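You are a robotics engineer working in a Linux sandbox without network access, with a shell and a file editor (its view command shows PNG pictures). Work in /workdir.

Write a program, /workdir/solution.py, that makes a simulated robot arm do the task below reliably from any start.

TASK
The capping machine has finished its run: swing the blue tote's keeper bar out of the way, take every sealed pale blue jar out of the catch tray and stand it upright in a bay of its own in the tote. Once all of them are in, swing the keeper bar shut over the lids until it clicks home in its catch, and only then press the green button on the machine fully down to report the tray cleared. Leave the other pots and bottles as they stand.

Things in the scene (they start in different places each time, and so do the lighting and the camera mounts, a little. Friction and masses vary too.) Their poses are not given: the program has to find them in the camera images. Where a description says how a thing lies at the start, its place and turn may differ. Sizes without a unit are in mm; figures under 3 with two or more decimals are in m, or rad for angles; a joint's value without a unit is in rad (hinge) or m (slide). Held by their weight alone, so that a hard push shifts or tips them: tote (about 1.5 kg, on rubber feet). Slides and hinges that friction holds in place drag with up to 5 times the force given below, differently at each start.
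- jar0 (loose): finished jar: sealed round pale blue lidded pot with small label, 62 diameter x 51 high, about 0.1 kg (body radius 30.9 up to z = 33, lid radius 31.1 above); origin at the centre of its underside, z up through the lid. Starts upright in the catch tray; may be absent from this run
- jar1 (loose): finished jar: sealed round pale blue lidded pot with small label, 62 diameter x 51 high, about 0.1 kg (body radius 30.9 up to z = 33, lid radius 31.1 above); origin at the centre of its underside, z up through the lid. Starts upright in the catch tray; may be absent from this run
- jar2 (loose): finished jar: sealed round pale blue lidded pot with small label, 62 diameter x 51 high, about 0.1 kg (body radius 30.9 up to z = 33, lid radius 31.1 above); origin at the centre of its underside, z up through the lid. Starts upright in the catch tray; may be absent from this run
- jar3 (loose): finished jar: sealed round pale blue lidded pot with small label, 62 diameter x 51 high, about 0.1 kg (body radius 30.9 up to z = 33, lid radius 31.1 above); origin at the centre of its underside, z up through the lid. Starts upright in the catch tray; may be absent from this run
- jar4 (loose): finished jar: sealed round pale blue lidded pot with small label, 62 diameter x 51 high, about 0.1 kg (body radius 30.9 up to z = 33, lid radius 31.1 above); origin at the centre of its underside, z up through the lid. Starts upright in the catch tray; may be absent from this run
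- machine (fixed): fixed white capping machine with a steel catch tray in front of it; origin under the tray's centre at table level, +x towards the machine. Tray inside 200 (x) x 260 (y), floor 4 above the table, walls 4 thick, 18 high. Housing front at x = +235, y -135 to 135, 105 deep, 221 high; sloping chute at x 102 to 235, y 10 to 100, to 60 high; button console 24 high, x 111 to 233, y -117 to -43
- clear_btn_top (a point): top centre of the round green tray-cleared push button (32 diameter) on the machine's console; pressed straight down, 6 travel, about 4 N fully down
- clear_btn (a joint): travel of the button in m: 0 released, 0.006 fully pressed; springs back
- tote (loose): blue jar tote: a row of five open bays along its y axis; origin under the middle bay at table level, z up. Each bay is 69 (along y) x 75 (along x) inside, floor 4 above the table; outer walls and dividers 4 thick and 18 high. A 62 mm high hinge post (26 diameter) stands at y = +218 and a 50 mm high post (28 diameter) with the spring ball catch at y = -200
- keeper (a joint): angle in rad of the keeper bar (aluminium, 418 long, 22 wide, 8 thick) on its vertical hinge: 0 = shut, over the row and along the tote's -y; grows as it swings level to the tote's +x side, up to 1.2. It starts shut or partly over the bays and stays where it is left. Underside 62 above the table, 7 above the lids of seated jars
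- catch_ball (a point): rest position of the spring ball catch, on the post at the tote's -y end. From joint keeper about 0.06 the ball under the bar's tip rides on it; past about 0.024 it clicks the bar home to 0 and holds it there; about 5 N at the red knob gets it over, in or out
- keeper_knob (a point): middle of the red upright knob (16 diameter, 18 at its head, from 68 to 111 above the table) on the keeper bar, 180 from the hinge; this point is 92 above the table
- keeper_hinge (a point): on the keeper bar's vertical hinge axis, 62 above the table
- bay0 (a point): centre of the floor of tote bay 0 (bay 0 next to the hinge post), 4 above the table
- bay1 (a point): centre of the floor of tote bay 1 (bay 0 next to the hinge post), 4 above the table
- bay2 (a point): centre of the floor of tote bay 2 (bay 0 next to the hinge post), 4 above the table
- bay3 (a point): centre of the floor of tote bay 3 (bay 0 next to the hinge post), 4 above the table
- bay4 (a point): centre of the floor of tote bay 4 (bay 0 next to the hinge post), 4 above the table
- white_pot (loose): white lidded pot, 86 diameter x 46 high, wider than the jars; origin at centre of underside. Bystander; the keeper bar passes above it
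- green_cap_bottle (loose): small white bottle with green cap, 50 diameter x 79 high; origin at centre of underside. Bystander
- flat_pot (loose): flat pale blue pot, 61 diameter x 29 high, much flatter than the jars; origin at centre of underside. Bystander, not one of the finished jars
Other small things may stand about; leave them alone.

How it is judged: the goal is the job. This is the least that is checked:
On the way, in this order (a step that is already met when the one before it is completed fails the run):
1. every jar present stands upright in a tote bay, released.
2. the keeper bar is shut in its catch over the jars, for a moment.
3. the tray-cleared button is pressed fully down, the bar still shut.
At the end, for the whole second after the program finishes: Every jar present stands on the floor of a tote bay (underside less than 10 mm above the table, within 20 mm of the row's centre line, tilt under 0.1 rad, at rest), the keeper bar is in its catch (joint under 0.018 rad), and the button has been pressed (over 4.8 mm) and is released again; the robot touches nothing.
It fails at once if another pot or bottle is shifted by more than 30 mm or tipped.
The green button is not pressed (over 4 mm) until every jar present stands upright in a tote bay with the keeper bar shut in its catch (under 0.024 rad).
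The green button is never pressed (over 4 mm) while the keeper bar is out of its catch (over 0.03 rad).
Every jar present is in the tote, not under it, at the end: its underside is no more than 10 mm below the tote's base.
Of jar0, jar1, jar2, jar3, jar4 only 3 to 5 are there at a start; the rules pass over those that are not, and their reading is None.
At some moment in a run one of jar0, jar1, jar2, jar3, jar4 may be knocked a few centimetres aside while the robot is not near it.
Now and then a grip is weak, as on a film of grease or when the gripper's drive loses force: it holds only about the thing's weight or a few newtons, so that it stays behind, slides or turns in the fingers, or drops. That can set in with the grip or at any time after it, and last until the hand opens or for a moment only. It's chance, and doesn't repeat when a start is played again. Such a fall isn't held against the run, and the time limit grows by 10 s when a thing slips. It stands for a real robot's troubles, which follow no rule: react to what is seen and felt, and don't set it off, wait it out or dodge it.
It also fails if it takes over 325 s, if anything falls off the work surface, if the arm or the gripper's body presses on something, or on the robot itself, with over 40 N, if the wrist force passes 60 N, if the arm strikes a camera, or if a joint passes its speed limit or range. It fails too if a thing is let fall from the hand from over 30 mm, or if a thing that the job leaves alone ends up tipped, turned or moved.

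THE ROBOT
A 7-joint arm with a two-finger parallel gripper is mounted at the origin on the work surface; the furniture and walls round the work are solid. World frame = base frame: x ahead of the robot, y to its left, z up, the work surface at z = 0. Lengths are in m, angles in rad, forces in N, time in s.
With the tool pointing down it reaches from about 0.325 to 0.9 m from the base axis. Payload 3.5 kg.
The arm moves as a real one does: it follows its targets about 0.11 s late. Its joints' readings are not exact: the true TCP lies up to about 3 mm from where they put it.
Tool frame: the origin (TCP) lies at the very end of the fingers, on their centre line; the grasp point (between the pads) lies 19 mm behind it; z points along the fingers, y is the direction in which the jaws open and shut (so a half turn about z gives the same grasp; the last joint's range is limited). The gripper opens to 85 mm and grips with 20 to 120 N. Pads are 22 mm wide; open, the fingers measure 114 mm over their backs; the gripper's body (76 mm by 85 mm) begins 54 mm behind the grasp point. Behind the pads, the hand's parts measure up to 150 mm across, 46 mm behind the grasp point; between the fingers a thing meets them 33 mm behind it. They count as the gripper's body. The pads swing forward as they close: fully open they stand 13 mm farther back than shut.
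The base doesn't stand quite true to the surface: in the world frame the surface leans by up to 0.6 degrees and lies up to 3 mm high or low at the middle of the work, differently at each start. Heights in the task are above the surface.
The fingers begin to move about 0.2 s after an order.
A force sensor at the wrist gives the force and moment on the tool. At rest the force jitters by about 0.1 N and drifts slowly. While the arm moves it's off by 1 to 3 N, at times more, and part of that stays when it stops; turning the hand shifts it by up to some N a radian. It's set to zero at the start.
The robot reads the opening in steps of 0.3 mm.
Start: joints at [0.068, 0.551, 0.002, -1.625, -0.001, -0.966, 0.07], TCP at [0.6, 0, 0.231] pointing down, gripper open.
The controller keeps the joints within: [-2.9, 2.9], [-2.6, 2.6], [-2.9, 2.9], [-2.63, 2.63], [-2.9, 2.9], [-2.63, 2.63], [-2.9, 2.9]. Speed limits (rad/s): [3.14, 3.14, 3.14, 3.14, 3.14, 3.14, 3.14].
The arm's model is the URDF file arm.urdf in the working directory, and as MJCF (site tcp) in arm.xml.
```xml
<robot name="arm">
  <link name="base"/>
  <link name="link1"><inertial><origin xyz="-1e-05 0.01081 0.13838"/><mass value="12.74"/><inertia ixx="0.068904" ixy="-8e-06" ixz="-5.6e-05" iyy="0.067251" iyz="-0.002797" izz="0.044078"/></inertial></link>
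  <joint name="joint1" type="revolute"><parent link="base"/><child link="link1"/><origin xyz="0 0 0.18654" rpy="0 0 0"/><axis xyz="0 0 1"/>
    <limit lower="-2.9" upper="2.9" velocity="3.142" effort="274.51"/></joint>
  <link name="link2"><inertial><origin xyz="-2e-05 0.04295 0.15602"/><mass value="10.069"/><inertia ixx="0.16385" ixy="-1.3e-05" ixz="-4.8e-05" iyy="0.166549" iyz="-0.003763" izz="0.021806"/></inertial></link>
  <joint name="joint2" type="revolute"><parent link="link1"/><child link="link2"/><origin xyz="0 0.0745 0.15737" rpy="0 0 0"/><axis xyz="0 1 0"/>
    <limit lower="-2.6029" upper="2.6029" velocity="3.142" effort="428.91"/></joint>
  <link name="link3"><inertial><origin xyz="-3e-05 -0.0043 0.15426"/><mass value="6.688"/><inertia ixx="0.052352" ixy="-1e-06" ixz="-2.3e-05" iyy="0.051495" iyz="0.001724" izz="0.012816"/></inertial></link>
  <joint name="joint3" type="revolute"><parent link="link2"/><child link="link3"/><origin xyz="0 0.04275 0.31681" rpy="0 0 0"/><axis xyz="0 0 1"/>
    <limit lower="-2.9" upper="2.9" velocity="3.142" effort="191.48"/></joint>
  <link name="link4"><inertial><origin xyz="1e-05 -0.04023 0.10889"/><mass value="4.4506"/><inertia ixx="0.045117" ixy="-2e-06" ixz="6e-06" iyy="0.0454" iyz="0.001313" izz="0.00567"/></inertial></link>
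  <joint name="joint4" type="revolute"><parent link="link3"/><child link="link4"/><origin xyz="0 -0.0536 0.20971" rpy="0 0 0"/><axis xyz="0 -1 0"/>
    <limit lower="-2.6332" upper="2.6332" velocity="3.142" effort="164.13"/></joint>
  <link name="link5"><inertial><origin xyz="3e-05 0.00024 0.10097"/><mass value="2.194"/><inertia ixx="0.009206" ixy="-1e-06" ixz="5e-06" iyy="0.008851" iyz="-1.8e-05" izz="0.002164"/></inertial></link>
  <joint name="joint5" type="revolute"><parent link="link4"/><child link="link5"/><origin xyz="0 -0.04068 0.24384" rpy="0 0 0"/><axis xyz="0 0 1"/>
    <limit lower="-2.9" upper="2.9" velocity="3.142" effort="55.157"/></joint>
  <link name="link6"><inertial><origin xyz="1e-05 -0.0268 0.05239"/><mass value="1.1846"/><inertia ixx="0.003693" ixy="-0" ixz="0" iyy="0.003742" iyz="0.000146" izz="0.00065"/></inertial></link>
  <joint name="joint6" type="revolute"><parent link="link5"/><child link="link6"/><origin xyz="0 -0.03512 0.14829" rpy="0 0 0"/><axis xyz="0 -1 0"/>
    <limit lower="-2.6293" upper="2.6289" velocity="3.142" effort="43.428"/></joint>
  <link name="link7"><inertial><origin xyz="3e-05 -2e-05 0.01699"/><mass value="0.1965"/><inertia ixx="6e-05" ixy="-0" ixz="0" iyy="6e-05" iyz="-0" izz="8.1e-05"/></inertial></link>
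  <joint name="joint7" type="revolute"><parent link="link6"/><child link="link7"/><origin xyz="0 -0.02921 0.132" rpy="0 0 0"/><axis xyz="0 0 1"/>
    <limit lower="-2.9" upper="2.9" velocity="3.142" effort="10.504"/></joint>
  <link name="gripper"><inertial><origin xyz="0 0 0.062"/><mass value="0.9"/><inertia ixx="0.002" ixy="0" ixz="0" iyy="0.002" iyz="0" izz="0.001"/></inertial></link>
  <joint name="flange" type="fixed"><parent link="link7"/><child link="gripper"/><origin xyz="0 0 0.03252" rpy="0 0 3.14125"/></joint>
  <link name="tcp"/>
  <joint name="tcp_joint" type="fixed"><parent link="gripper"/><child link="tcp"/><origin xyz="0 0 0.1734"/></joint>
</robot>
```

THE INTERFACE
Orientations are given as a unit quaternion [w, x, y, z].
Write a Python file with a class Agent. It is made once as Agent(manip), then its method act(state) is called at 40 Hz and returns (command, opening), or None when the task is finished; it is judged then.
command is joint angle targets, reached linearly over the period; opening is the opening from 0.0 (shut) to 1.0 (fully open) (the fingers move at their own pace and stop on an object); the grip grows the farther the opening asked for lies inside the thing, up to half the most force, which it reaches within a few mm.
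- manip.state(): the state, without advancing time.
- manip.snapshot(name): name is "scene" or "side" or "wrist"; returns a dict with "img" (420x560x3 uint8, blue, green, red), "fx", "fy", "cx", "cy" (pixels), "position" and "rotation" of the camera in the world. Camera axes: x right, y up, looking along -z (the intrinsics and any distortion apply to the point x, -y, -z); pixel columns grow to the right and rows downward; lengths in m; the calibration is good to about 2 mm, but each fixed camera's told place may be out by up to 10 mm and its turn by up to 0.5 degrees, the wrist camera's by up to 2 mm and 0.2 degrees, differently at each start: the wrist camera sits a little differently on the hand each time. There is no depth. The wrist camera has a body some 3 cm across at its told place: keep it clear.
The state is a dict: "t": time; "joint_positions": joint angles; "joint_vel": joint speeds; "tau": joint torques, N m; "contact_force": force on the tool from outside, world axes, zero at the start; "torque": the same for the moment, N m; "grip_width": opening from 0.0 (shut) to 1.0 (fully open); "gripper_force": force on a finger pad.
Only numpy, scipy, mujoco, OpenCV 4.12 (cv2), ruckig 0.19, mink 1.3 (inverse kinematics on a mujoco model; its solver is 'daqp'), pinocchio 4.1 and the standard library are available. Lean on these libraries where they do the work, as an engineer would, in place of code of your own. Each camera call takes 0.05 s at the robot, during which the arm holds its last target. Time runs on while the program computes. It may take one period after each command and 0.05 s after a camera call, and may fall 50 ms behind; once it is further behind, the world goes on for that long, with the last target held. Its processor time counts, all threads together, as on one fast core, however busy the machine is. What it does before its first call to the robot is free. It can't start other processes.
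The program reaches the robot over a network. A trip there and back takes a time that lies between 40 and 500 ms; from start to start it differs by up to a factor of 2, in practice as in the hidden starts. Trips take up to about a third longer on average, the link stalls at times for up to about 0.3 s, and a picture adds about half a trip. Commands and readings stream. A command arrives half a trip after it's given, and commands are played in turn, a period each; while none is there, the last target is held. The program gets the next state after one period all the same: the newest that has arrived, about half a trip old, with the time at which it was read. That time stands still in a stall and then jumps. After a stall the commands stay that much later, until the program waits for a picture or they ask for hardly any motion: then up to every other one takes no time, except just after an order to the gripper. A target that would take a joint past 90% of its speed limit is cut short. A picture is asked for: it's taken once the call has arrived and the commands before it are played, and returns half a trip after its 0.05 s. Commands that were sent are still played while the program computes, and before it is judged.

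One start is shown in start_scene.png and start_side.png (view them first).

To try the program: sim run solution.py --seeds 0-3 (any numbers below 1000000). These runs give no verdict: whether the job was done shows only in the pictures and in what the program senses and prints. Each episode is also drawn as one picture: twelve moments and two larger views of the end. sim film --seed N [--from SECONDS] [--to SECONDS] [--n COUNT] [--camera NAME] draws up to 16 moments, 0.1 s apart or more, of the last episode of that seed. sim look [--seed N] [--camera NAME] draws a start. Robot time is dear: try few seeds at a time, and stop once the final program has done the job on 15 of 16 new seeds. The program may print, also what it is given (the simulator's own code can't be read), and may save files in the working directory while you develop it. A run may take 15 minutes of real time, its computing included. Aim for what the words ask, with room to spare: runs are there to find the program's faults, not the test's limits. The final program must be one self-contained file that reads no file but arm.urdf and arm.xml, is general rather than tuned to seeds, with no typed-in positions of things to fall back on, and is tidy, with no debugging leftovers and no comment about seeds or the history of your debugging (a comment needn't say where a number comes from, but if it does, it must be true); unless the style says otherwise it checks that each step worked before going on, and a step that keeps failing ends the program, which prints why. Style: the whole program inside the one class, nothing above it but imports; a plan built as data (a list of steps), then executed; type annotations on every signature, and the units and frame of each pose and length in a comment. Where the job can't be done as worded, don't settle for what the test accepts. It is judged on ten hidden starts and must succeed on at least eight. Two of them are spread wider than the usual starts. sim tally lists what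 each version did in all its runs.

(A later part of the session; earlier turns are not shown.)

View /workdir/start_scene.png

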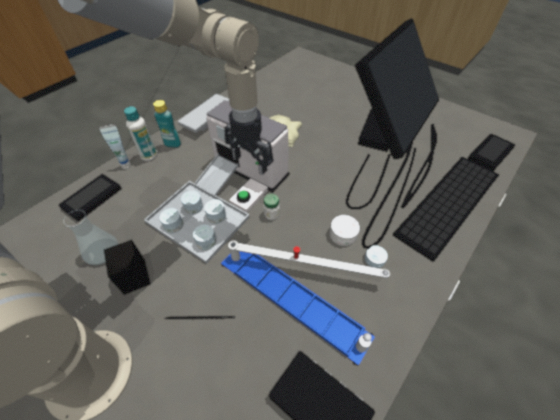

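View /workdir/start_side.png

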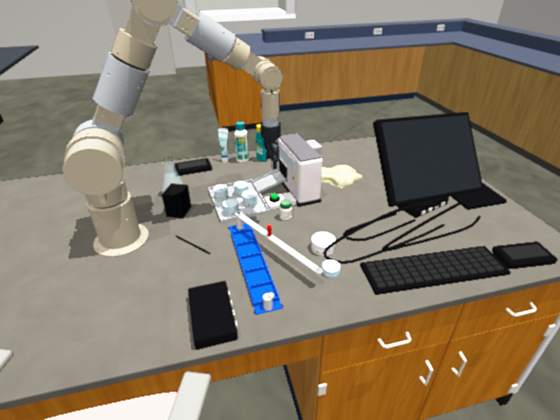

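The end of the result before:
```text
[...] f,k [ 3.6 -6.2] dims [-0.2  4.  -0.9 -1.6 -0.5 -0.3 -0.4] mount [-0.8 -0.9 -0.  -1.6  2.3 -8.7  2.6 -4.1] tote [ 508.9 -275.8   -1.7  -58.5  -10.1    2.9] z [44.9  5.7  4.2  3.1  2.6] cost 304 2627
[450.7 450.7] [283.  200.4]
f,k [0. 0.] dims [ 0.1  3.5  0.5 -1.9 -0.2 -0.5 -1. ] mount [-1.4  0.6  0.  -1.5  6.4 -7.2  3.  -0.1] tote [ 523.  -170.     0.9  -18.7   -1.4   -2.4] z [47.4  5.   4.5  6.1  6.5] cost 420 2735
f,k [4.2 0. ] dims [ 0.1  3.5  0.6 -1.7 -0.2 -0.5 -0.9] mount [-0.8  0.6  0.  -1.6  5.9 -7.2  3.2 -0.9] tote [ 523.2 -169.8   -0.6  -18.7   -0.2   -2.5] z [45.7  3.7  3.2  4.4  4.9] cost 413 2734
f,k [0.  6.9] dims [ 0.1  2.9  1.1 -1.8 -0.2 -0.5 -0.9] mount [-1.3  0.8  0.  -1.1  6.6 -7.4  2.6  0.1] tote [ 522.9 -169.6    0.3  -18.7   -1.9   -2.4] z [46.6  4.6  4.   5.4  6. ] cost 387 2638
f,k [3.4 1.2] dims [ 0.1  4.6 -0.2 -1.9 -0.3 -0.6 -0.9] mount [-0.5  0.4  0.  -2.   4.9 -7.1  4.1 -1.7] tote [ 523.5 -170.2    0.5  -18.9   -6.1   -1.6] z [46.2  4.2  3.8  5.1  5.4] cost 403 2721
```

```bash
cd /workdir; cat > solution.py <<'E'
from __future__ import annotations

from collections.abc import Callable, Generator, Sequence
from dataclasses import dataclass
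from functools import partial
from typing import Any

import cv2
import mink
import mujoco
import numpy as np
import ruckig
from scipy.ndimage import maximum_filter
from scipy.optimize import least_squares
from scipy.spatial.transform import Rotation


class Agent:
    """Moves the jars from the catch tray to the tote, shuts the keeper bar, presses the button.

    Lengths are in m, angles in rad, forces in N and times in s; px are image pixels.
    A thing's pose is [x, y, z, yaw, pitch, roll] of its origin in the world frame.
    A hand pose is [x, y, z, yaw] of the TCP in the world frame, the fingers pointing down.
    Whatever takes robot time is a generator that yields once per control period.
    """

    class StepFailed(Exception):
        """A step did not have its effect; the message says why."""

    @dataclass
    class Step:
        """One entry of the plan. Its action checks its own result, or raises StepFailed."""

        name: str
        action: Callable[[], Generator]
        tries: int = 3

    @dataclass
    class View:
        """A picture, reduced to colour ratios that shadows leave alone, and its camera."""

        tints: dict[str, np.ndarray]  # scaled so that a step of 1 is a clear edge
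        focal: np.ndarray  # px
        centre: np.ndarray  # px
        position: np.ndarray  # m, world, as told
        rotation: np.ndarray  # camera axes (right, down, ahead) in the world, as told
        hand: np.ndarray | None  # hand pose (m, rad, world); None for a fixed camera

    # Robot.
    PERIOD = 0.025  # s
    FULL_WIDTH = 0.085  # m between the open pads
    CAMERA_XY = (0.081, 0.012)  # m, tool frame
    WRIST_TURN = 2.6  # rad of hand yaw allowed to either side of the arm's bearing
    FAST, CARRY, SLOW = 0.35, 0.22, 0.08  # m/s
    FEEL_SPEED = 0.02  # m/s
    FEEL_LEAD = 0.003  # m that a command may run ahead of the newest reading near a contact
    BUMP_FORCE = 35.0  # N
    HOVER = 0.135  # m, world: TCP height for close looks, and the lowest for free moves
    MARGIN = 0.008  # m kept between the hand and whatever it passes
    # Spread of the wrist camera's errors: shift (m, tool frame), turn (rad, tool frame),
    # and lean of the whole hand (rad, about world x and y).
    MOUNT_SPREAD = (0.0015, 0.0015, 0.0005, 0.004, 0.004, 0.008, 0.004, 0.004)

    # Jars: m, heights above the jar's underside.
    JAR_RADIUS, JAR_HEIGHT = 0.0308, 0.051
    GRIP_HEIGHT = 0.021  # of the TCP
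    GRIP_WIDTH = 0.050  # asked of the jaws
    CARRY_HEIGHT = 0.050  # m, world: lowest height of a carried jar's underside

    # Tote: m, tote frame.
    BAY_Y = (0.146, 0.073, 0.0, -0.073, -0.146)
    PLATE_Y = (-0.214, 0.240)  # ends of the base plate, measured in pictures
    FLOOR = 0.004  # of the bays, and of the tray in the machine frame
    HINGE_Y, CATCH_Y = 0.218, -0.200
    KNOB_ARM, BAR_LENGTH = 0.180, 0.418  # from the hinge
    KNOB_GRIP_Z = 0.084  # of the TCP
    KNOB_CAGE = 0.021  # between the pads: the knob is led, not squeezed
    BYPASS = ((-0.075, 0.262), (-0.075, 0.174))  # way round the hinge post
    KEEPER_OPEN, KEEPER_SHUT = 1.03, 0.012  # rad: aimed at; the most that counts as shut

    # Machine: m, machine frame.
    TRAY_HALF = (0.104, 0.134)  # over the walls
    BUTTON = (0.147, -0.080, 0.045)  # top centre, measured in pictures

    def __init__(self, manip: Any) -> None:
        self.manip = manip
        model = mujoco.MjModel.from_xml_path("arm.xml")
        self.commanded = mink.Configuration(model)
        self.measured = mink.Configuration(model)
        self.tcp_task = mink.FrameTask("tcp", "site", position_cost=1.0, orientation_cost=0.5)
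        self.elbow_task = mink.PostureTask(model, cost=np.array([0, 0, 0.05, 0, 0, 0, 0]))
        self.elbow_task.set_target(np.zeros(model.nq))
        self.state: dict[str, Any] = {}
        self.hand = np.zeros(4)  # commanded hand pose (m, rad, world)
        self.width = self.FULL_WIDTH  # m, commanded
        self.mount = np.zeros(len(self.MOUNT_SPREAD))  # camera errors, laid out as MOUNT_SPREAD

        # What has been seen: poses in m and rad, points in m, all in the world frame.
        self.tote: np.ndarray | None = None
        self.machine: np.ndarray | None = None
        self.keeper = 0.0  # rad
        self.bottles: list[np.ndarray] = []  # points
        self.lookalikes: list[np.ndarray] = []  # poses of pale things that are not jars
        self.loose: list[np.ndarray] = []  # poses of the jars still to be stowed
        self.filled: set[int] = set()  # bays in which a jar was felt to land and then seen
        self.jar_count = 0
        self.jar_astray = False  # a jar may be somewhere other than in the tray or in its bay

        self.jar_shape = [self._cylinder(self.JAR_RADIUS, 0.0, self.JAR_HEIGHT)]
        self.program = self._run()

    def act(self, state: dict[str, Any]) -> tuple[np.ndarray, float] | None:
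        self.state = state
        try:
            next(self.program)
        except StopIteration:
            return None
        return self.commanded.q, self.width / self.FULL_WIDTH

    # ------------------------------------------------------------------ plan

    def _run(self) -> Generator:
        self.commanded.update(np.array(self.state["joint_positions"]))
        self.hand = self._measured_hand()
        survey = [
            self.Step("find the tote", self._find_tote),
            self.Step("find the machine", self._find_machine),
            self.Step("count the jars", self._count_jars),
        ]
        if (yield from self._execute(survey)) and (yield from self._execute(self._plan())):
            print(f"Done: {self.jar_count} jars stowed, keeper bar shut, button pressed.")

    def _plan(self) -> list[Agent.Step]:
        return [
            self.Step("open the keeper bar", self._open_keeper),
            *(self.Step(f"stow jar {n}", partial(self._stow_jars, n), tries=4)
              for n in range(1, self.jar_count + 1)),
            self.Step("check that every jar is in", self._check_cleared),
            self.Step("shut the keeper bar", self._shut_keeper, tries=4),
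            self.Step("press the button", self._press_button),
        ]

    def _execute(self, plan: list[Agent.Step]) -> Generator[None, None, bool]:
        """Carry out the steps in turn; stop at one that keeps failing."""
        for step in plan:
            for attempt in range(1, step.tries + 1):
                try:
                    yield from step.action()
                    break
                except self.StepFailed as why:
                    print(f"{self.state['t']:.0f} s: '{step.name}', try {attempt}: {why}")
                    yield from self._withdraw()
            else:
                print(f"Stopped: '{step.name}' failed {step.tries} times.")
                return False
        return True

    # ----------------------------------------------------------------- steps

    def _find_tote(self) -> Generator:
        """Find the tote from afar, then measure it and calibrate the wrist camera on it."""
        yield from self._rise(0.36)
        blobs = [blob for name in ("scene", "side")
                 for blob in self._blobs(self._snap(name), "blue", 2.0, 0.01)
                 if 0.06 < blob[1] < 0.15 and 0.38 < blob[2] < 0.52]
        if not blobs:
            raise self.StepFailed("no blue tote in sight")
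        middle, _, _, heading = blobs[0]
        rough = np.r_[middle[:2], 0.0, heading % np.pi - np.pi / 2, 0.0, 0.0]
        views = [(yield from self._look(self._hand_at(rough, (0.03, 0.0, 0.38), 0.0)))]
        self._orient_tote(views[0])
        # Points in m and turns in rad, tote frame.
        for point, turn in (((0.0, -0.06, 0.33), -np.pi / 2), ((0.0, -0.15, 0.16), 0.0),
                            ((0.0, 0.17, 0.16), 0.0), ((0.0, 0.10, 0.33), np.pi / 2)):
            views.append((yield from self._look(self._hand_at(self.tote, point, turn))))
        self._measure_tote(views, calibrate=True)

    def _find_machine(self) -> Generator:
        """Find the button, the turn of the machine about it, and the bottle near by."""
        hinge = self._place(self.tote, (0.0, self.HINGE_Y, 0.0))
        overview = yield from self._look(np.r_[hinge[:2] + (0.13, 0.08), 0.50, 0.0])
        buttons = [blob[0] for view in (overview, self._snap("side"), self._snap("scene"))
                   for blob in self._blobs(view, "green", 2.0, self.BUTTON[2])
                   if 0.025 < blob[1] < 0.040 and blob[2] < 0.055]
        if not buttons:
            raise self.StepFailed("no green button in sight")
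        closer = yield from self._look(np.r_[buttons[0][:2] + (-0.05, 0.05), 0.36, 0.0])
        self.machine = self._turn_machine([overview, closer], buttons[0])
        self.bottles = [blob[0] for blob in self._blobs(overview, "green", 1.2, 0.075)
                        if 0.036 < blob[1] < 0.065]
        self.lookalikes = [jar for jar in self._find_jars([overview], self._bench_grid(), 0.001)
                           if not self._in_tray(jar)]

    def _count_jars(self) -> Generator:
        """See the tray from two sides, which also tells how high its floor lies."""
        views = [self._snap("wrist"), (yield from self._look_at_tray())]
        self.loose = self._jars_in_tray(views, 0.005)
        if not 0 < len(self.loose) <= len(self.BAY_Y):
            raise self.StepFailed(f"{len(self.loose)} jars seen in the tray")
        self.jar_count = len(self.loose)
        self.machine[2] = np.median([jar[2] for jar in self.loose]) - self.FLOOR

    def _open_keeper(self) -> Generator:
        goal = self.KEEPER_OPEN  # rad
        for angle in np.arange(self.KEEPER_OPEN, self.keeper, -0.01):
            if any(np.linalg.norm(self._bar(angle)[:, :2] - bottle[:2], axis=1).min() < 0.048
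                   for bottle in self.bottles):
                goal = angle
        yield from self._swing_keeper([(goal, 0.45)])
        if self.keeper < goal - 0.06:
            raise self.StepFailed(f"the bar stands at {self.keeper:.2f} rad, not {goal:.2f}")

    def _stow_jars(self, count: int) -> Generator:
        """Move jars to the tote until `count` bays are filled."""
        if self.jar_astray:
            yield from self._take_stock()
        while len(self.filled) < count:
            if all(self._in_tray(jar) for jar in self.loose):
                self.loose = self._jars_in_tray([(yield from self._look_at_tray())], 0.0003)
            self.jar_astray = True
            if not self.loose:
                raise self.StepFailed("a jar is missing, or is not standing")
            jar = self.loose.pop(int(np.argmin([self._pick_order(jar) for jar in self.loose])))
            bay = max(set(range(len(self.BAY_Y))) - self.filled)
            yield from self._pick(jar)
            yield from self._carry(bay)
            yield from self._set_down(bay)
            self.filled.add(bay)
            self.jar_astray = False

    def _check_cleared(self) -> Generator:
        yield from self._take_stock()
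        if len(self.filled) < self.jar_count:
            yield from self._stow_jars(self.jar_count)
            yield from self._take_stock()
        if len(self.filled) < self.jar_count or any(map(self._in_tray, self.loose)):
            raise self.StepFailed(f"{len(self.filled)} of {self.jar_count} jars stand in bays")

    def _shut_keeper(self) -> Generator:
        # The hand ends a little past home, by the knob's play between the pads.
        yield from self._swing_keeper([(min(0.10, self.keeper), 0.45), (-0.008, 0.07)])
        if self.keeper > self.KEEPER_SHUT:
            raise self.StepFailed(f"the bar stands at {self.keeper:.3f} rad, out of its catch")

    def _press_button(self) -> Generator:
        button = self._place(self.machine, self.BUTTON)  # m, world
        yaw = self._roomiest_yaw(button - (0.0, 0.0, 0.01), 0.0, self._yaws(button))
        view = yield from self._look(np.r_[button[:2], self.HOVER, yaw])
        seen, support = self._fit([view], [self._cylinder(0.0157, -0.008, 0.0)], "green",
                                  np.r_[button, 0, 0, 0], (0.02, 0.02, 0, 0, 0, 0), reach=20)
        if support < 0.5:
            raise self.StepFailed("the button is not where it was seen")
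        yield from self._set_jaws(0.0)
        yield from self._move(np.r_[seen[:2], seen[2] + 0.010, yaw], self.CARRY)
        stop = yield from self._feel_down(seen[2] - 0.016, 9.0)
        yield from self._wait(0.4)
        yield from self._rise(self.HOVER)
        yield from self._settle()
        if stop is None or stop > seen[2] - 0.001:
            raise self.StepFailed("the button was not felt to go down to its stop")

    # ---------------------------------------------------------- manipulation

    def _swing_keeper(self, legs: list[tuple[float, float]]) -> Generator:
        """Lead the knob through legs of (angle in rad, speed in rad/s); then measure the bar."""
        view = yield from self._look(self._at_height(self._knob_hand(self.keeper), 0.17))
        self._measure_keeper([view])
        yield from self._move(self._at_height(self._knob_hand(self.keeper), 0.125), self.FAST)
        self.width = 0.05
        yield from self._move(self._knob_hand(self.keeper), self.SLOW)
        yield from self._set_jaws(self.KNOB_CAGE)
        for goal, speed in legs:
            for (angle,) in self._profile([self.keeper], [goal], np.array([speed])):
                self.keeper = angle
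                yield from self._command(self._knob_hand(angle))
                self._check_force()
        yield from self._settle()
        yield from self._set_jaws(0.05)
        self._measure_tote([(yield from self._look_at_tote())])

    def _pick(self, jar: np.ndarray) -> Generator:
        """Take a close look at the jar (pose, world) and grip it by its lid."""
        grip = jar[:3] + (0.0, 0.0, self.GRIP_HEIGHT)  # m, world
        yaw = self._roomiest_yaw(grip, self.FULL_WIDTH, self._yaws(grip))
        view = yield from self._look(np.r_[grip[:2], self.HOVER + jar[2], yaw])
        jar, support = self._fit([view], self.jar_shape, "pale", jar, (0.01, 0.01, 0, 0, 0, 0))
        if support < 0.4:
            raise self.StepFailed("the jar is no longer where it was seen")
        top = self._place(jar, (0.0, 0.0, 0.04))  # m, world: middle of the lid
        yield from self._move(np.r_[top[:2], grip[2] + 0.035, yaw], self.CARRY)
        yield from self._move(np.r_[top[:2], grip[2], yaw], self.SLOW / 2)
        yield from self._set_jaws(self.GRIP_WIDTH)
        self._check_grip()

    def _carry(self, bay: int) -> Generator:
        """Bring the jar over a bay, round the hinge post and no higher than need be."""
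        seat = self._seat(bay)[:3] + (0.0, 0.0, self.GRIP_HEIGHT)  # m, world
        across = self._hand_at(self.tote, (0.0, self.BAY_Y[bay], 0.0), -np.pi / 2)[3]
        yaw = self._roomiest_yaw(seat, self.FULL_WIDTH, across + np.array([0, -0.2, -0.4, -0.6]))
        route = [self.hand.copy()]  # hand poses (m, rad, world)
        start_y = self._local(self.tote, self.hand[:3])[1]  # m, tote frame
        route += [np.r_[self._place(self.tote, (x, y, 0.0)), yaw]
                  for x, y in self.BYPASS if y < start_y]
        route.append(np.r_[seat, yaw])
        lowest = self.CARRY_HEIGHT + self.GRIP_HEIGHT
        heights = [self._clear_height(a, b, lowest, True) for a, b in zip(route, route[1:])]
        for n, pose in enumerate(route):
            height = max(heights[max(n - 1, 0):n + 1])
            yield from self._move(self._at_height(pose, height), self.CARRY)
            self._check_grip()

    def _set_down(self, bay: int) -> Generator:
        """Feel for the bay's floor, let go, and see that the jar stands there."""
        seat = self._seat(bay)
        seated_z = seat[2] + self.GRIP_HEIGHT  # m, world, of the TCP
        for shift in (0.0, 0.003, -0.003, 0.0):  # m along the row, should the jar meet a divider
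            above = self._place(seat, (0.0, shift, self.GRIP_HEIGHT + 0.022))
            yield from self._move(np.r_[above, self.hand[3]], self.SLOW)
            stop = yield from self._feel_down(seated_z - 0.008, 4.0)
            self._check_grip()
            landed = stop is None or stop < seated_z + 0.007
            if landed:
                break
        yield from self._set_jaws(0.078)
        view = yield from self._look(self._at_height(self.hand, self.HOVER))
        jar, support = self._fit([view], self.jar_shape, "pale", seat, (0.01, 0.01, 0, 0, 0, 0))
        if not landed or support < 0.4 or self._bay_of(jar) != bay:
            raise self.StepFailed(f"the jar did not come to stand on the floor of bay {bay}")

    def _withdraw(self) -> Generator:
        """After a failure: set down whatever is held, let go, and rise clear."""
        yield from self._settle()
        if self._holds_jar():
            yield from self._feel_down(self.GRIP_HEIGHT - 0.008, 4.0)
            yield from self._set_jaws(0.078)
        elif self.width == self.KNOB_CAGE:
            yield from self._set_jaws(0.045)
        yield from self._rise(self.HOVER)

    def _holds_jar(self) -> bool:
        width = self.state["grip_width"] * self.FULL_WIDTH  # m
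        return self.width == self.GRIP_WIDTH and width > self.GRIP_WIDTH + 0.005

    def _check_grip(self) -> None:
        if not self._holds_jar():
            raise self.StepFailed("the jar is not in the fingers")

    def _pick_order(self, jar: np.ndarray) -> float:
        """Lowest first: strays, then the jar (pose, world) nearest the way out of the tray."""
        local = self._local(self.tote, jar[:3])  # m, tote frame
        if not self._in_tray(jar):
            return local[1] - 1.0
        return float(np.linalg.norm(local[:2] - self.BYPASS[0]))

    # ---------------------------------------------------------------- looking

    def _look(self, pose: np.ndarray) -> Generator[None, None, Agent.View]:
        """Take a wrist picture from a hand pose (m, rad, world), the fingers out of the way."""
        yield from self._rise(self.HOVER)
        self.width = self.FULL_WIDTH
        yield from self._travel(pose)
        yield from self._settle()
        if self.state["grip_width"] < 0.95:
            yield from self._set_jaws(self.FULL_WIDTH)
        return self._snap("wrist")

    def _look_at_tray(self) -> Generator[None, None, Agent.View]:
        return (yield from self._look(self._hand_at(self.machine, (0.0, -0.04, 0.29), -np.pi / 2)))

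    def _look_at_tote(self) -> Generator[None, None, Agent.View]:
        return (yield from self._look(self._hand_at(self.tote, (-0.01, 0.02, 0.34), 0.0)))

    def _take_stock(self) -> Generator:
        """Look over the tote, the tray and the bench between them, and account for every jar."""
        views = [(yield from self._look_at_tote())]
        self._measure_tote(views)
        for y in (-0.12, 0.10):  # m, tote frame
            pose = self._hand_at(self.tote, (-0.06, y, 0.31), -np.pi / 2)
            views.append((yield from self._look(pose)))
        views.append((yield from self._look_at_tray()))
        jars = [jar for jar in self._find_jars(views, self._bench_grid(), 0.02, 0.2)
                if self._is_jar(views, jar)]
        self.filled &= {self._bay_of(jar) for jar in jars}
        self.loose = [jar for jar in jars if self._bay_of(jar) not in self.filled]
        certain = len(self.filled) + sum(map(self._in_tray, self.loose))
        if certain >= self.jar_count:
            self.jar_count = min(certain, len(self.BAY_Y))
            self.loose = list(filter(self._in_tray, self.loose))
        self.jar_astray = False

    def _orient_tote(self, view: Agent.View) -> None:
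        """Place the tote by its blue patch; the knob tells which end has the hinge."""
        blobs = [blob for blob in self._blobs(view, "blue", 2.0, self.FLOOR) if blob[2] > 0.43]
        if not blobs:
            raise self.StepFailed("the wrist camera does not see the whole tote")
        middle, _, _, heading = blobs[0]
        knob = self._find_knob([view], 0.0)
        poses = [np.r_[middle[:2], 0.0, heading + turn, 0, 0] for turn in (np.pi / 2, -np.pi / 2)]
        for pose in poses:
            pose[:3] = self._place(pose, (0.0, -np.mean(self.PLATE_Y), 0.0))
        arms = [np.linalg.norm(self._local(pose, knob)[:2] - (0, self.HINGE_Y)) for pose in poses]
        self.tote = poses[int(np.argmin(np.abs(np.array(arms) - self.KNOB_ARM)))]
        self._measure_keeper([view])
        self._measure_tote([view])

    def _measure_tote(self, views: list[Agent.View], calibrate: bool = False) -> None:
        """Update the tote's pose and the keeper's angle."""
        # Parts in m, tote frame.
        shape = [self._box(0.0415, (-0.1845, 0.1845), (0.002, 0.018)),
                 self._box(0.0415, self.PLATE_Y, (0.002, self.FLOOR))]
        posts = [self._cylinder(0.019, 0.0, 0.078) + (0.0, y, 0.0)
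                 for y in (self.HINGE_Y, self.CATCH_Y)]
        spread = (0.02, 0.02, 0.01, 0.1, 0.007, 0.007) if calibrate else (0.02, 0.02, 0, 0.1, 0, 0)
        tote, support = self._fit(views, shape, "blue", self.tote, spread, posts, calibrate)
        if support < 0.35:
            raise self.StepFailed("the tote's outline does not match the pictures")
        self.tote = tote
        self._measure_keeper(views)

    def _measure_keeper(self, views: list[Agent.View]) -> None:
        x, y, _ = self._local(self.tote, self._find_knob(views, self.tote[2]))  # m, tote frame
        if abs(np.hypot(x, self.HINGE_Y - y) - self.KNOB_ARM) > 0.012:
            raise self.StepFailed("the red knob is not on its arc")
        self.keeper = float(np.arctan2(x, self.HINGE_Y - y))

    def _find_knob(self, views: list[Agent.View], table_z: float) -> np.ndarray:
        """The middle of the knob (m, world), given the table's height (m, world)."""
        shape = [self._cylinder(0.008, -0.022, 0.011), self._cylinder(0.009, 0.011, 0.019)]
        fits = [self._fit(views, shape, "red", np.r_[blob[0], 0, 0, 0], (0.01, 0.01, 0, 0, 0, 0))
                for blob in self._blobs(views[0], "red", 3.0, table_z + 0.092)
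                if 0.012 < blob[1] < 0.026 and blob[2] < 0.07]
        if not fits:
            raise self.StepFailed("no red knob in sight")
        return fits[int(np.argmax([support for _, support in fits]))][0][:3]

    def _turn_machine(self, views: list[Agent.View], button: np.ndarray) -> np.ndarray:
        """The machine's pose: turned about its button (m, world) to where its rims meet edges."""
        rims = [np.vstack([self._rim((0.0, 0.0), np.add(self.TRAY_HALF, grow), 0.020),
                           self._rim((0.172, -0.080), np.add((0.061, 0.037), grow), 0.024)])
                for grow in (-0.005, -0.002, 0.001, 0.004)]  # m, machine frame
        poses, scores = [], []
        for yaw in np.radians(np.arange(-180, 180)):
            pose = np.r_[button, yaw, 0.0, 0.0]
            pose[:3] = self._place(pose, np.negative(self.BUTTON))
            points = self._place(pose, np.array(rims))
            contrast = [np.ptp(self._sample(view, "light", points), axis=0) for view in views]
            poses.append(pose)
            scores.append(np.minimum(np.nan_to_num(contrast), 1.0).mean())
        if max(scores) < 0.5:
            raise self.StepFailed("no tray and console round the green button")
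        return poses[int(np.argmax(scores))]

    def _jars_in_tray(self, views: list[Agent.View], z_spread: float) -> list[np.ndarray]:
        grid = self._grid(self.machine, (-0.11, 0.11), (-0.14, 0.14))
        return [jar for jar in self._find_jars(views, grid, z_spread)
                if self._in_tray(jar) and self._is_jar(views, jar)]

    def _bench_grid(self) -> np.ndarray:
        return self._grid(self.tote, (-0.28, 0.28), (-0.30, 0.75))

    def _find_jars(self, views: list[Agent.View], grid: np.ndarray, z_spread: float,
                   tilt_spread: float = 0.0) -> list[np.ndarray]:
        """Poses (world) of whatever has a jar's pale outline, near points of a grid (m, world).

        The spreads say how far a jar's height (m) and tilt (rad) may be from standing there.
        """
        spread = (0.02, 0.02, z_spread, 0.0, tilt_spread, tilt_spread)
        candidates = np.vstack([self._jar_candidates(view, grid) for view in views])
        jars: list[np.ndarray] = []
        for candidate in candidates[np.argsort(-candidates[:, 3])]:
            if any(np.linalg.norm(candidate[:2] - jar[:2]) < 0.04 for jar in jars):
                continue
            pose, support = self._fit(views, self.jar_shape, "pale",
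                                      np.r_[candidate[:3], 0, 0, 0], spread)
            if support > 0.45 and all(np.linalg.norm(pose[:2] - jar[:2]) > 0.04 for jar in jars):
                jars.append(pose)
        return jars

    def _jar_candidates(self, view: Agent.View, grid: np.ndarray) -> np.ndarray:
        """Rows [x, y, z (m, world), score] of grid points with a pale outline all round."""
        camera, _ = self._camera(view)
        score = np.zeros(grid.shape[:2])
        bearings = np.linspace(0.0, 2 * np.pi, 20, endpoint=False)
        for outward in np.c_[np.cos(bearings), np.sin(bearings), np.zeros_like(bearings)]:
            rim = grid + outward * self.JAR_RADIUS
            rim[..., 2] += self.JAR_HEIGHT * ((camera - rim) @ outward < 0)  # far side: the lid
            step = (self._sample(view, "pale", rim - 0.004 * outward)
                    - self._sample(view, "pale", rim + 0.004 * outward))
            score += np.clip(np.nan_to_num(step) / 1.5, 0.0, 1.0) / len(bearings)
        smooth = cv2.GaussianBlur(score, (3, 3), 0)
        peaks = (score > 0.55) & (smooth == maximum_filter(smooth, size=13))
        return np.c_[grid[peaks], score[peaks]]

    def _is_jar(self, views: list[Agent.View], pose: np.ndarray) -> bool:
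        """Whether the thing at a pose (world) is a jar, and not a flat pot or other bystander."""
        if any(np.linalg.norm(pose[:2] - other[:2]) < 0.03 for other in self.lookalikes):
            return False
        _, as_jar = self._fit(views, self.jar_shape, "pale", pose, (0.01, 0.01, 0, 0, 0, 0), reach=3)
        _, as_pot = self._fit(views, [self._cylinder(0.0303, 0.0, 0.029)], "pale",
                              np.r_[pose[:2], self.machine[2], 0, 0, 0],
                              (0.02, 0.02, 0.001, 0, 0, 0))
        return as_jar > as_pot - 0.1

    # ------------------------------------------------------------ image tools

    def _snap(self, name: str) -> Agent.View:
        shot = self.manip.snapshot(name)
        blue, green, red = cv2.split(cv2.GaussianBlur(shot["img"].astype(np.float32), (0, 0), 0.7))
        blueness = (blue - red) / (blue + red + 30)
        greenness = (green - np.maximum(red, blue)) / (green + red + 30)
        # An overexposed lid loses its tint; strong colours and black are not pale.
        pale = np.where(green > 250, 0.03, np.clip((green - red) / (green + red + 16), -0.05, 0.04))
        pale -= 0.3 * np.clip(np.maximum(blueness, 3 * greenness) - 0.1, 0.0, 0.3)
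        pale[green < 35] = -0.05
        tints = {"blue": blueness / 0.1, "green": greenness / 0.05, "pale": pale / 0.01,
                 "red": (red - green) / (red + green + 30) / 0.1, "light": np.log(green + 10) / 0.2}
        rotation = Rotation.from_quat(shot["rotation"], scalar_first=True).as_matrix()
        return self.View(tints, np.array([shot["fx"], shot["fy"]]),
                         np.array([shot["cx"], shot["cy"]]), np.array(shot["position"]),
                         rotation * (1, -1, -1), self.hand.copy() if name == "wrist" else None)

    def _camera(self, view: Agent.View) -> tuple[np.ndarray, np.ndarray]:
        """The camera's position (m, world) and axes, with the wrist's errors taken out."""
        if view.hand is None:
            return view.position, view.rotation
        tcp, tool = view.hand[:3], self._tool_axes(view.hand[3])
        turn = cv2.Rodrigues(tool @ self.mount[3:6])[0]
        lean = cv2.Rodrigues(np.append(self.mount[6:], 0.0))[0]
        position = tcp + lean @ (view.position - tcp + tool @ self.mount[:3])
        return position, lean @ turn @ view.rotation

    def _project(self, view: Agent.View, points: np.ndarray) -> np.ndarray:
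        """Pixels of points (m, world)."""
        position, axes = self._camera(view)
        seen = (points - position) @ axes
        return seen[..., :2] / np.maximum(seen[..., 2:], 1e-3) * view.focal + view.centre

    @staticmethod
    def _visible(view: Agent.View, pixels: np.ndarray) -> np.ndarray:
        """Which pixels lie inside the picture and clear of the open fingers."""
        u, v = pixels[..., 0], pixels[..., 1]
        rows, columns = view.tints["light"].shape
        fingers = (view.hand is not None) & (v > 278) & ((u < 130) | (u > 358))
        return (u > 4) & (u < columns - 5) & (v > 4) & (v < rows - 5) & ~fingers

    def _sample(self, view: Agent.View, tint: str, points: np.ndarray) -> np.ndarray:
        """The tint at a 2-D array of points (m, world); NaN where they are out of sight."""
        pixels = self._project(view, points).astype(np.float32)
        values = cv2.remap(view.tints[tint], pixels, None, cv2.INTER_LINEAR)
        return np.where(self._visible(view, pixels), values, np.nan)

    def _blobs(self, view: Agent.View, tint: str, level: float,
               z: float) -> list[tuple[np.ndarray, float, float, float]]:
        """Patches of a tint, largest first, cast on the level plane at height z (m, world).

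        Each is (middle in m, world; width in m; length in m; heading in rad, world).
        """
        mask = (view.tints[tint] > level).astype(np.uint8)
        mask = cv2.morphologyEx(mask, cv2.MORPH_OPEN, np.ones((3, 3), np.uint8))
        position, axes = self._camera(view)
        if tint == "blue":  # bridge the keeper bar, which cuts the tote in two
            size = int(0.035 * view.focal[0] / position[2]) | 1
            mask = cv2.morphologyEx(mask, cv2.MORPH_CLOSE, np.ones((size, size), np.uint8))
        contours, _ = cv2.findContours(mask, cv2.RETR_EXTERNAL, cv2.CHAIN_APPROX_SIMPLE)
        blobs = []
        for contour in sorted(contours, key=cv2.contourArea, reverse=True)[:12]:
            rays = np.c_[(contour[:, 0] - view.centre) / view.focal, np.ones(len(contour))] @ axes.T
            points = position + rays * (z - position[2]) / rays[:, 2:]
            middle, (a, b), degrees = cv2.minAreaRect(points[:, :2].astype(np.float32))
            if np.hypot(*middle) < 1.0:
                heading = np.radians(degrees if a > b else degrees + 90)
                blobs.append((np.r_[middle, z], min(a, b), max(a, b), heading))
        return blobs

    def _outline(self, view: Agent.View, shape: Sequence[np.ndarray], pose: np.ndarray,
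                 screens: Sequence[np.ndarray]) -> tuple[np.ndarray, np.ndarray]:
        """Visible points (m, thing's frame) of a shape's outline, and its normals in the image."""
        hulls = []
        for part in (*shape, *screens):
            pixels = self._project(view, self._place(pose, part)).astype(np.float32)
            order = cv2.convexHull(pixels, returnPoints=False)[:, 0]
            order = np.append(order, order[0])
            sides = np.diff(pixels[order], axis=0)
            lengths = np.linalg.norm(sides, axis=1) + 1e-6
            normals = sides[:, ::-1] * (1, -1) / lengths[:, None]
            hulls.append((part[order], pixels[order], normals, np.append(0, np.cumsum(lengths))))
        all_points, all_normals = [], []
        for n, (corners, _, normals, run) in enumerate(hulls[:len(shape)]):
            along = np.arange(1.0, min(run[-1], 6000.0), 3.0)  # px
            points = np.stack([np.interp(along, run, axis) for axis in corners.T], axis=1)
            pixels = self._project(view, self._place(pose, points))
            keep = self._visible(view, pixels)
            for _, other, outward, _ in hulls[:n] + hulls[n + 1:]:
                keep &= ((pixels[:, None] - other[:-1]) * outward).sum(axis=2).max(axis=1) > -0.2
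            all_points.append(points[keep])
            all_normals.append(normals[np.searchsorted(run, along) - 1][keep])
        return np.vstack(all_points), np.vstack(all_normals)

    @staticmethod
    def _edges(image: np.ndarray, pixels: np.ndarray, normals: np.ndarray,
               reach: float) -> tuple[np.ndarray, np.ndarray]:
        """The steepest fall within `reach` (px) along each normal, and whether it is an edge."""
        offsets = np.arange(-reach - 1.5, reach + 1.6, 0.25)  # px
        lines = (pixels[:, None] + normals[:, None] * offsets[:, None]).astype(np.float32)
        values = cv2.remap(image, lines, None, cv2.INTER_CUBIC, borderMode=cv2.BORDER_REPLICATE)
        fall = values[:, :-12] - values[:, 12:]
        return pixels + normals * offsets[6 + fall.argmax(axis=1), None], fall.max(axis=1) > 1.0

    def _fit(self, views: list[Agent.View], shape: Sequence[np.ndarray], tint: str,
             guess: np.ndarray, spread: Sequence[float], screens: Sequence[np.ndarray] = (),
             calibrate: bool = False, reach: float = 12.0) -> tuple[np.ndarray, float]:
        """Move a shape from a guessed pose (m, rad, world) until its outline lies on tint edges.

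        `shape` and the `screens` that hide it are convex parts, as corners in m in the thing's
        frame. `spread` is the doubt about each pose entry (m, rad; 0 holds it), `reach` the first
        search range (px). With `calibrate` the wrist camera's errors are fitted as well.
        Returns the pose and the share of the visible outline that lies on an edge.
        """
        start = np.r_[guess, np.zeros_like(self.mount) if calibrate else self.mount]
        scale = np.r_[spread, np.multiply(self.MOUNT_SPREAD, calibrate)]
        basis = np.diag(scale)[:, scale > 0]

        def adopt(change: np.ndarray) -> np.ndarray:
            pose, self.mount = np.split(start + basis @ change, [6])
            return pose

        def misses(change: np.ndarray) -> np.ndarray:
            pose = adopt(change)
            return np.concatenate([
                ((self._project(view, self._place(pose, points)) - edges) * normals).sum(axis=1)
                for view, points, normals, edges in matches])

        def cost(change: np.ndarray) -> np.ndarray:
            miss = misses(change)
            soft = search / 4  # px; Cauchy loss, which leaves the prior terms as they are
            return np.append(np.sign(miss) * soft * np.sqrt(np.log1p((miss / soft) ** 2)), change)

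        best = np.zeros(basis.shape[1])
        for search in sorted({reach, max(reach / 1.6, 3.0), max(reach / 2.6, 3.0), 3.0})[::-1]:
            pose, matches, sought = adopt(best), [], 0
            for view in views:
                points, normals = self._outline(view, shape, pose, screens)
                if len(points) >= 8:
                    pixels = self._project(view, self._place(pose, points))
                    edges, found = self._edges(view.tints[tint], pixels, normals, search)
                    matches.append((view, points[found], normals[found], edges[found]))
                    sought += len(points)
            if not matches:
                return pose, 0.0
            best = least_squares(cost, best, max_nfev=10, ftol=1e-4).x
        return adopt(best), float((np.abs(misses(best)) < 1.5).sum() / sought)

    # --------------------------------------------------------------- geometry

    @staticmethod
    def _cylinder(radius: float, bottom: float, top: float) -> np.ndarray:
        """Corners of a cylinder about z; all in m, in the thing's frame."""
        turns = np.linspace(0.0, 2 * np.pi, 40, endpoint=False)
        return np.array([(radius * np.cos(t), radius * np.sin(t), z)
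                         for z in (bottom, top) for t in turns])

    @staticmethod
    def _box(half_x: float, ys: Sequence[float], zs: Sequence[float]) -> np.ndarray:
        """Corners of a box; all in m, in the thing's frame."""
        return np.array([(x, y, z) for x in (-half_x, half_x) for y in ys for z in zs])

    @staticmethod
    def _rim(middle: Sequence[float], half: Sequence[float], z: float) -> np.ndarray:
        """Points round a level rectangle; all in m, in the thing's frame."""
        side = np.c_[np.linspace(-1.0, 1.0, 20), np.ones(20)]
        square = np.vstack([side, -side, side[:, ::-1], -side[:, ::-1]])
        return np.c_[square * half + middle, np.full(len(square), z)]

    def _grid(self, pose: np.ndarray, xs: Sequence[float], ys: Sequence[float]) -> np.ndarray:
        """Points (m, world) at floor height over x and y ranges (m, frame of `pose`)."""
        x, y = np.meshgrid(np.arange(*xs, 0.004), np.arange(*ys, 0.004))
        return self._place(pose, np.dstack([x, y, np.full_like(x, self.FLOOR)]))

    @staticmethod
    def _place(pose: np.ndarray, points: np.ndarray | Sequence[float]) -> np.ndarray:
        """Points (m) from the frame of `pose` to the world."""
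        return np.asarray(points) @ Rotation.from_euler("ZYX", pose[3:]).as_matrix().T + pose[:3]

    @staticmethod
    def _local(pose: np.ndarray, points: np.ndarray) -> np.ndarray:
        """Points (m) from the world to the frame of `pose`."""
        return (points - pose[:3]) @ Rotation.from_euler("ZYX", pose[3:]).as_matrix()

    @staticmethod
    def _tool_axes(yaw: float) -> np.ndarray:
        """The tool's axes in the world, pointing down with its x axis at `yaw` (rad)."""
        cos, sin = np.cos(yaw), np.sin(yaw)
        return np.array([[cos, sin, 0.0], [sin, -cos, 0.0], [0.0, 0.0, -1.0]])

    @staticmethod
    def _at_height(hand: np.ndarray, z: float) -> np.ndarray:
        """The hand pose moved to height z (m, world)."""
        return np.r_[hand[:2], z, hand[3]]

    def _hand_at(self, pose: np.ndarray, point: Sequence[float], turn: float) -> np.ndarray:
        """The hand pose (world) at a point (m) and turn (rad) in the frame of `pose`."""
        tcp = self._place(pose, point)
        bearing = np.arctan2(tcp[1], tcp[0])
        twist = (pose[3] + turn - bearing + np.pi) % (2 * np.pi) - np.pi
        return np.r_[tcp, bearing + np.clip(twist, -self.WRIST_TURN, self.WRIST_TURN)]

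    def _knob_hand(self, angle: float) -> np.ndarray:
        """The hand pose (world) round the knob at a keeper angle (rad), jaws across the bar."""
        point = (self.KNOB_ARM * np.sin(angle), self.HINGE_Y - self.KNOB_ARM * np.cos(angle),
                 self.KNOB_GRIP_Z)
        return self._hand_at(self.tote, point, angle - np.pi / 2)

    def _bar(self, angle: float) -> np.ndarray:
        """Points (m, world) along the top of the keeper bar at an angle (rad)."""
        along = np.linspace(0.0, self.BAR_LENGTH, 43)[:, None]
        points = (0.0, self.HINGE_Y, 0.072) + along * (np.sin(angle), -np.cos(angle), 0.0)
        return self._place(self.tote, points)

    def _seat(self, bay: int) -> np.ndarray:
        """The pose (world) of a jar that stands in the middle of a bay."""
        return np.r_[self._place(self.tote, (0.0, self.BAY_Y[bay], self.FLOOR)), self.tote[3:]]

    def _bay_of(self, jar: np.ndarray) -> int | None:
        """The bay on whose floor a jar (pose, world) stands, if any."""
        middle = self._place(jar, (0.0, 0.0, self.JAR_HEIGHT / 2))
        for bay in range(len(self.BAY_Y)):
            off = self._local(self._seat(bay), middle) - (0.0, 0.0, self.JAR_HEIGHT / 2)
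            if np.all(np.abs(off) < (0.010, 0.007, 0.006)) and np.hypot(*jar[4:]) < 0.16:
                return bay
        return None

    def _in_tray(self, jar: np.ndarray) -> bool:
        """Whether a pose or point (m, world) lies over the tray."""
        return bool(np.all(np.abs(self._local(self.machine, jar[:3])[:2]) < self.TRAY_HALF))

    # -------------------------------------------------------------- clearance

    def _obstacles(self) -> np.ndarray:
        """What is known to stand about, as upright posts: rows [x, y, top, radius] (m, world)."""
        groups = [(self._bar(self.keeper), 0.012),
                  (self._place(self.tote, (0.0, self.HINGE_Y, 0.078)), 0.016),
                  (self._place(self.tote, (0.0, self.CATCH_Y, 0.066)), 0.016),
                  (np.r_[self._knob_hand(self.keeper)[:2], 0.113], 0.009)]
        groups += [(np.r_[bottle[:2], 0.082], 0.028) for bottle in self.bottles]
        groups += [(jar[:3] + (0.0, 0.0, self.JAR_HEIGHT), self.JAR_RADIUS)
                   for jar in (*self.loose, *self.lookalikes, *map(self._seat, self.filled))]
        housing = self._rim((0.2875, 0.0), (0.0525, 0.135), 0.221)  # m, machine frame
        chute = self._rim((0.1685, 0.055), (0.0665, 0.045), 0.060)
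        groups += [(self._place(self.machine, housing), 0.004),
                   (self._place(self.machine, chute), 0.002),
                   (self._place(self.machine, self.BUTTON) - (0.0, 0.0, 0.02), 0.024)]
        return np.vstack([np.insert(np.atleast_2d(points), 3, radius, axis=1)
                          for points, radius in groups])

    def _hand_discs(self, hand: np.ndarray, width: float, laden: bool) -> np.ndarray:
        """The hand at a pose and jaw width (m), as rows [x, y, underside, radius] (m, world)."""
        finger, knuckle = width / 2 + 0.004, 0.040 + 0.16 * width  # m, tool frame
        discs = np.array([(0.0, finger, 0.0, 0.013), (0.0, -finger, 0.0, 0.013),
                          (0.0, knuckle, -0.042, 0.022), (0.0, -knuckle, -0.042, 0.022),
                          (0.0, 0.0, -0.070, 0.050), (*self.CAMERA_XY, -0.115, 0.028),
                          *[(0.0, 0.0, self.GRIP_HEIGHT + 0.008, self.JAR_RADIUS)] * laden])
        discs[:, :3] = discs[:, :3] @ self._tool_axes(hand[3]).T + hand[:3]
        return discs

    @staticmethod
    def _gap(discs: np.ndarray, posts: np.ndarray) -> float:
        """The least level gap (m) between hand discs and the posts that reach up to them."""
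        gaps = (np.linalg.norm(discs[:, None, :2] - posts[:, :2], axis=2)
                - discs[:, None, 3] - posts[:, 3])
        return float(gaps[discs[:, None, 2] < posts[:, 2] + 0.005].min(initial=1.0))

    def _clear_height(self, start: np.ndarray, goal: np.ndarray, lowest: float,
                      laden: bool) -> float:
        """The least TCP height (m, world) from `lowest` up that frees the way between two poses."""
        posts, height = self._obstacles(), lowest
        width = 2 * self.JAR_RADIUS if laden else self.FULL_WIDTH
        for hand in np.linspace(start, goal, 30):
            while self._gap(self._hand_discs(self._at_height(hand, height), width, laden),
                            posts) < self.MARGIN:
                height += 0.005
        return height

    def _yaws(self, point: np.ndarray) -> np.ndarray:
        """Hand yaws (rad, world) within reach at a point (m, world), the nearest first."""
        yaws = np.arctan2(point[1], point[0]) + np.linspace(-self.WRIST_TURN, self.WRIST_TURN, 61)
        return yaws[np.argsort(np.abs(yaws - self.hand[3]))]

    def _roomiest_yaw(self, tcp: np.ndarray, width: float, yaws: np.ndarray) -> float:
        """The yaw (rad) that gives the hand room at a point (m, world); earlier ones win ties.

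        In the tray the hand is also kept from overhanging it, where unknown things may stand.
        """
        posts, scores = self._obstacles(), []
        for yaw in yaws:
            discs = self._hand_discs(np.r_[tcp, yaw], width, False)
            score = min(self._gap(discs, posts), 0.02) - 0.001 * abs(yaw - yaws[0])
            if self._in_tray(tcp):
                spans = np.abs(self._local(self.machine, discs[:, :3])[:, :2]) + discs[:, 3:]
                score -= 0.2 * max((spans - self.TRAY_HALF).max(), 0.0)
            scores.append(score)
        return float(yaws[int(np.argmax(scores))])

    # ----------------------------------------------------------------- motion

    def _measured_hand(self) -> np.ndarray:
        """The hand pose (m, rad, world) by the newest joint readings."""
        self.measured.update(np.array(self.state["joint_positions"]))
        tcp = self.measured.get_transform_frame_to_world("tcp", "site").as_matrix()
        return np.r_[tcp[:3, 3], np.arctan2(tcp[1, 0], tcp[0, 0])]

    def _command(self, hand: np.ndarray) -> Generator:
        """Ask for a hand pose (m, rad, world) for one period."""
        self.hand = np.array(hand, dtype=float)
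        self.tcp_task.set_target(mink.SE3.from_rotation_and_translation(
            mink.SO3.from_matrix(self._tool_axes(hand[3])), self.hand[:3]))
        for _ in range(3):
            step = mink.solve_ik(self.commanded, [self.tcp_task, self.elbow_task], 1.0, "daqp", 1e-6)
            self.commanded.integrate_inplace(step, 1.0)
        yield

    def _profile(self, start: Sequence[float], goal: Sequence[float],
                 speeds: np.ndarray) -> list[list[float]]:
        """A straight, jerk-limited move from rest to rest, one point per period."""
        task, path = ruckig.InputParameter(len(start)), ruckig.Trajectory(len(start))
        task.current_position, task.target_position = list(start), list(goal)
        task.max_velocity = list(speeds)
        task.max_acceleration, task.max_jerk = list(3.5 * speeds), list(25.0 * speeds)
        task.synchronization = ruckig.Synchronization.Phase
        ruckig.Ruckig(len(start)).calculate(task, path)
        return [path.at_time(min(time + self.PERIOD, path.duration))[0]
                for time in np.arange(0.0, path.duration, self.PERIOD)]

    def _move(self, goal: np.ndarray, speed: float, guarded: bool = True) -> Generator:
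        """Go straight to a hand pose (m, rad, world) at a speed (m/s)."""
        origin, span = self.hand, np.round(goal - self.hand, 6)
        for offset in self._profile(np.zeros(4), span, np.array([speed, speed, speed, 1.5])):
            yield from self._command(origin + offset)
            if guarded:
                self._check_force()

    def _check_force(self) -> None:
        force = np.linalg.norm(self.state["contact_force"])  # N
        if force > self.BUMP_FORCE:
            raise self.StepFailed(f"the hand met a force of {force:.0f} N")

    def _rise(self, z: float) -> Generator:
        """Go straight up to height z (m, world), if below it."""
        if self.hand[2] < z - 1e-4:
            yield from self._move(self._at_height(self.hand, z), self.FAST, guarded=False)

    def _travel(self, goal: np.ndarray) -> Generator:
        """Go to a hand pose (m, rad, world) over whatever is known to be in the way."""
        height = self.HOVER
        if self.machine is not None:
            height = self._clear_height(self.hand, goal, height, False)
        yield from self._rise(height)
        yield from self._move(self._at_height(goal, max(height, goal[2])), self.FAST)
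        yield from self._move(goal, self.FAST)

    def _feel_down(self, lowest: float, force: float) -> Generator[None, None, float | None]:
        """Lower the TCP until it is pushed back with `force` (N), at most to `lowest` (m, world).

        The command keeps just ahead of the readings, so a slow link cannot make it press hard.
        Returns the height (m, world) at which it was stopped, or None if it met nothing.
        """
        yield from self._settle()
        unloaded = self.state["contact_force"][2]  # N
        patience = 3.0  # s of holding still
        while patience > 0:
            z = self._measured_hand()[2]
            if self.state["contact_force"][2] - unloaded > force:
                return z
            if z < lowest + 0.0008:
                break
            lower = max(self.hand[2] - self.FEEL_SPEED * self.PERIOD, z - self.FEEL_LEAD, lowest)
            patience = 3.0 if lower < self.hand[2] - 1e-4 else patience - self.PERIOD
            yield from self._command(self._at_height(self.hand, min(lower, self.hand[2])))
        return None

    def _wait(self, duration: float) -> Generator:
        """Hold still for a duration (s)."""
        for _ in range(round(duration / self.PERIOD)):
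            yield

    def _settle(self) -> Generator:
        """Hold still until the readings show the arm at rest on its target, at most 2 s."""
        yield from self._wait(0.35)
        for _ in range(round(1.65 / self.PERIOD)):
            lag = np.abs(self.state["joint_positions"] - self.commanded.q).max()  # rad
            if lag < 0.004 and np.abs(self.state["joint_vel"]).max() < 0.012:
                return
            yield

    def _set_jaws(self, width: float) -> Generator:
        """Ask for a width (m) and wait until the fingers are there or have stopped on a thing."""
        self.width = width
        first = last = self.state["grip_width"] * self.FULL_WIDTH  # m
        asked = changed = self.state["t"]  # s
        while self.state["t"] < asked + 3.0:
            yield
            now = self.state["grip_width"] * self.FULL_WIDTH
            if abs(now - last) > 0.0005:
                last, changed = now, self.state["t"]
            stopped = abs(now - first) > 0.003 and self.state["t"] > changed + 0.25
            if stopped or abs(now - width) < 0.001:
                return
E
cat > devtail.py <<'E'


import pickle, time
_Base = Agent
class _Tap:
    def __init__(s, m, a): s.m=m; s.a=a
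    def snapshot(s, n):
        d=s.m.snapshot(n); s.a.shots.append(dict(d,name=n,cmd=s.a.hand.copy(),t=s.a.state['t'])); return d
class Agent(_Base):
    def __init__(s, m):
        s.shots=[]; s.trace=[]; s.lines=[]; s.fits=[]
        np.set_printoptions(precision=1,suppress=True,linewidth=200)
        super().__init__(_Tap(m,s))
    def L(s,*a): s.lines.append('%6.1f '%s.state['t']+' '.join(str(x) for x in a))
    def _fit(s,views,shape,tint,guess,spread,*a,**k):
        t=time.process_time(); p,su=super()._fit(views,shape,tint,guess,spread,*a,**k)
        import sys; who=sys._getframe(1).f_code.co_name
        s.L(who,'#%d'%(len(s.shots)-1),len(views),p*1e3,'d',(p-guess)[:3]*1e3,'sup %.2f'%su,'cpu %.2f'%(time.process_time()-t)); return p,su
    def _measure_keeper(s,v):
        super()._measure_keeper(v); s.L('KEEPER %.4f'%s.keeper,'mount',s.mount*1e3)
    def _turn_machine(s,v,b):
        p=super()._turn_machine(v,b); s.L('MACHINE',p*1e3); return p
    def _roomiest_yaw(s,tcp,w,y):
        r=super()._roomiest_yaw(tcp,w,y); s.L('YAW %.2f gap %.1f'%(r,1e3*s._gap(s._hand_discs(np.r_[tcp,r],w,False),s._obstacles()))); return r
    def _feel_down(s,lo,*a,**k):
        t=s.state['t']; r=yield from super()._feel_down(lo,*a,**k); s.L('FEEL above lowest',None if r is None else round((r-lo)*1e3,1),'F',s.state['contact_force'],'took %.1f'%(s.state['t']-t)); return r
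    def dump(s):
        tag='%06d'%(abs(s.shots[0]['position'][0])*1e7%1e6)
        pickle.dump(dict(shots=s.shots,trace=np.array(s.trace),tote=s.tote,machine=s.machine,mount=s.mount),open(f'data/r_{tag}.pkl','wb'))
        open(f'data/r_{tag}.log','w').write('\n'.join(s.lines)+'\n'); print('log',tag)
    def act(s,st):
        try: r=super().act(st)
        except BaseException: s.dump(); raise
        s.trace.append(np.r_[st['t'],s.hand[:4],s._measured_hand()[:4],st['contact_force'],s.width,st['grip_width']*.085,st['gripper_force'],st['torque']])
        if r is None: s.dump()
        elif np.linalg.norm(st['contact_force'])>40 and not hasattr(s,'d'): s.d=1; s.dump()
        return r
E
cat solution.py devtail.py > dev.py; sim run dev.py --seeds 1; cat data/r_*.log
```

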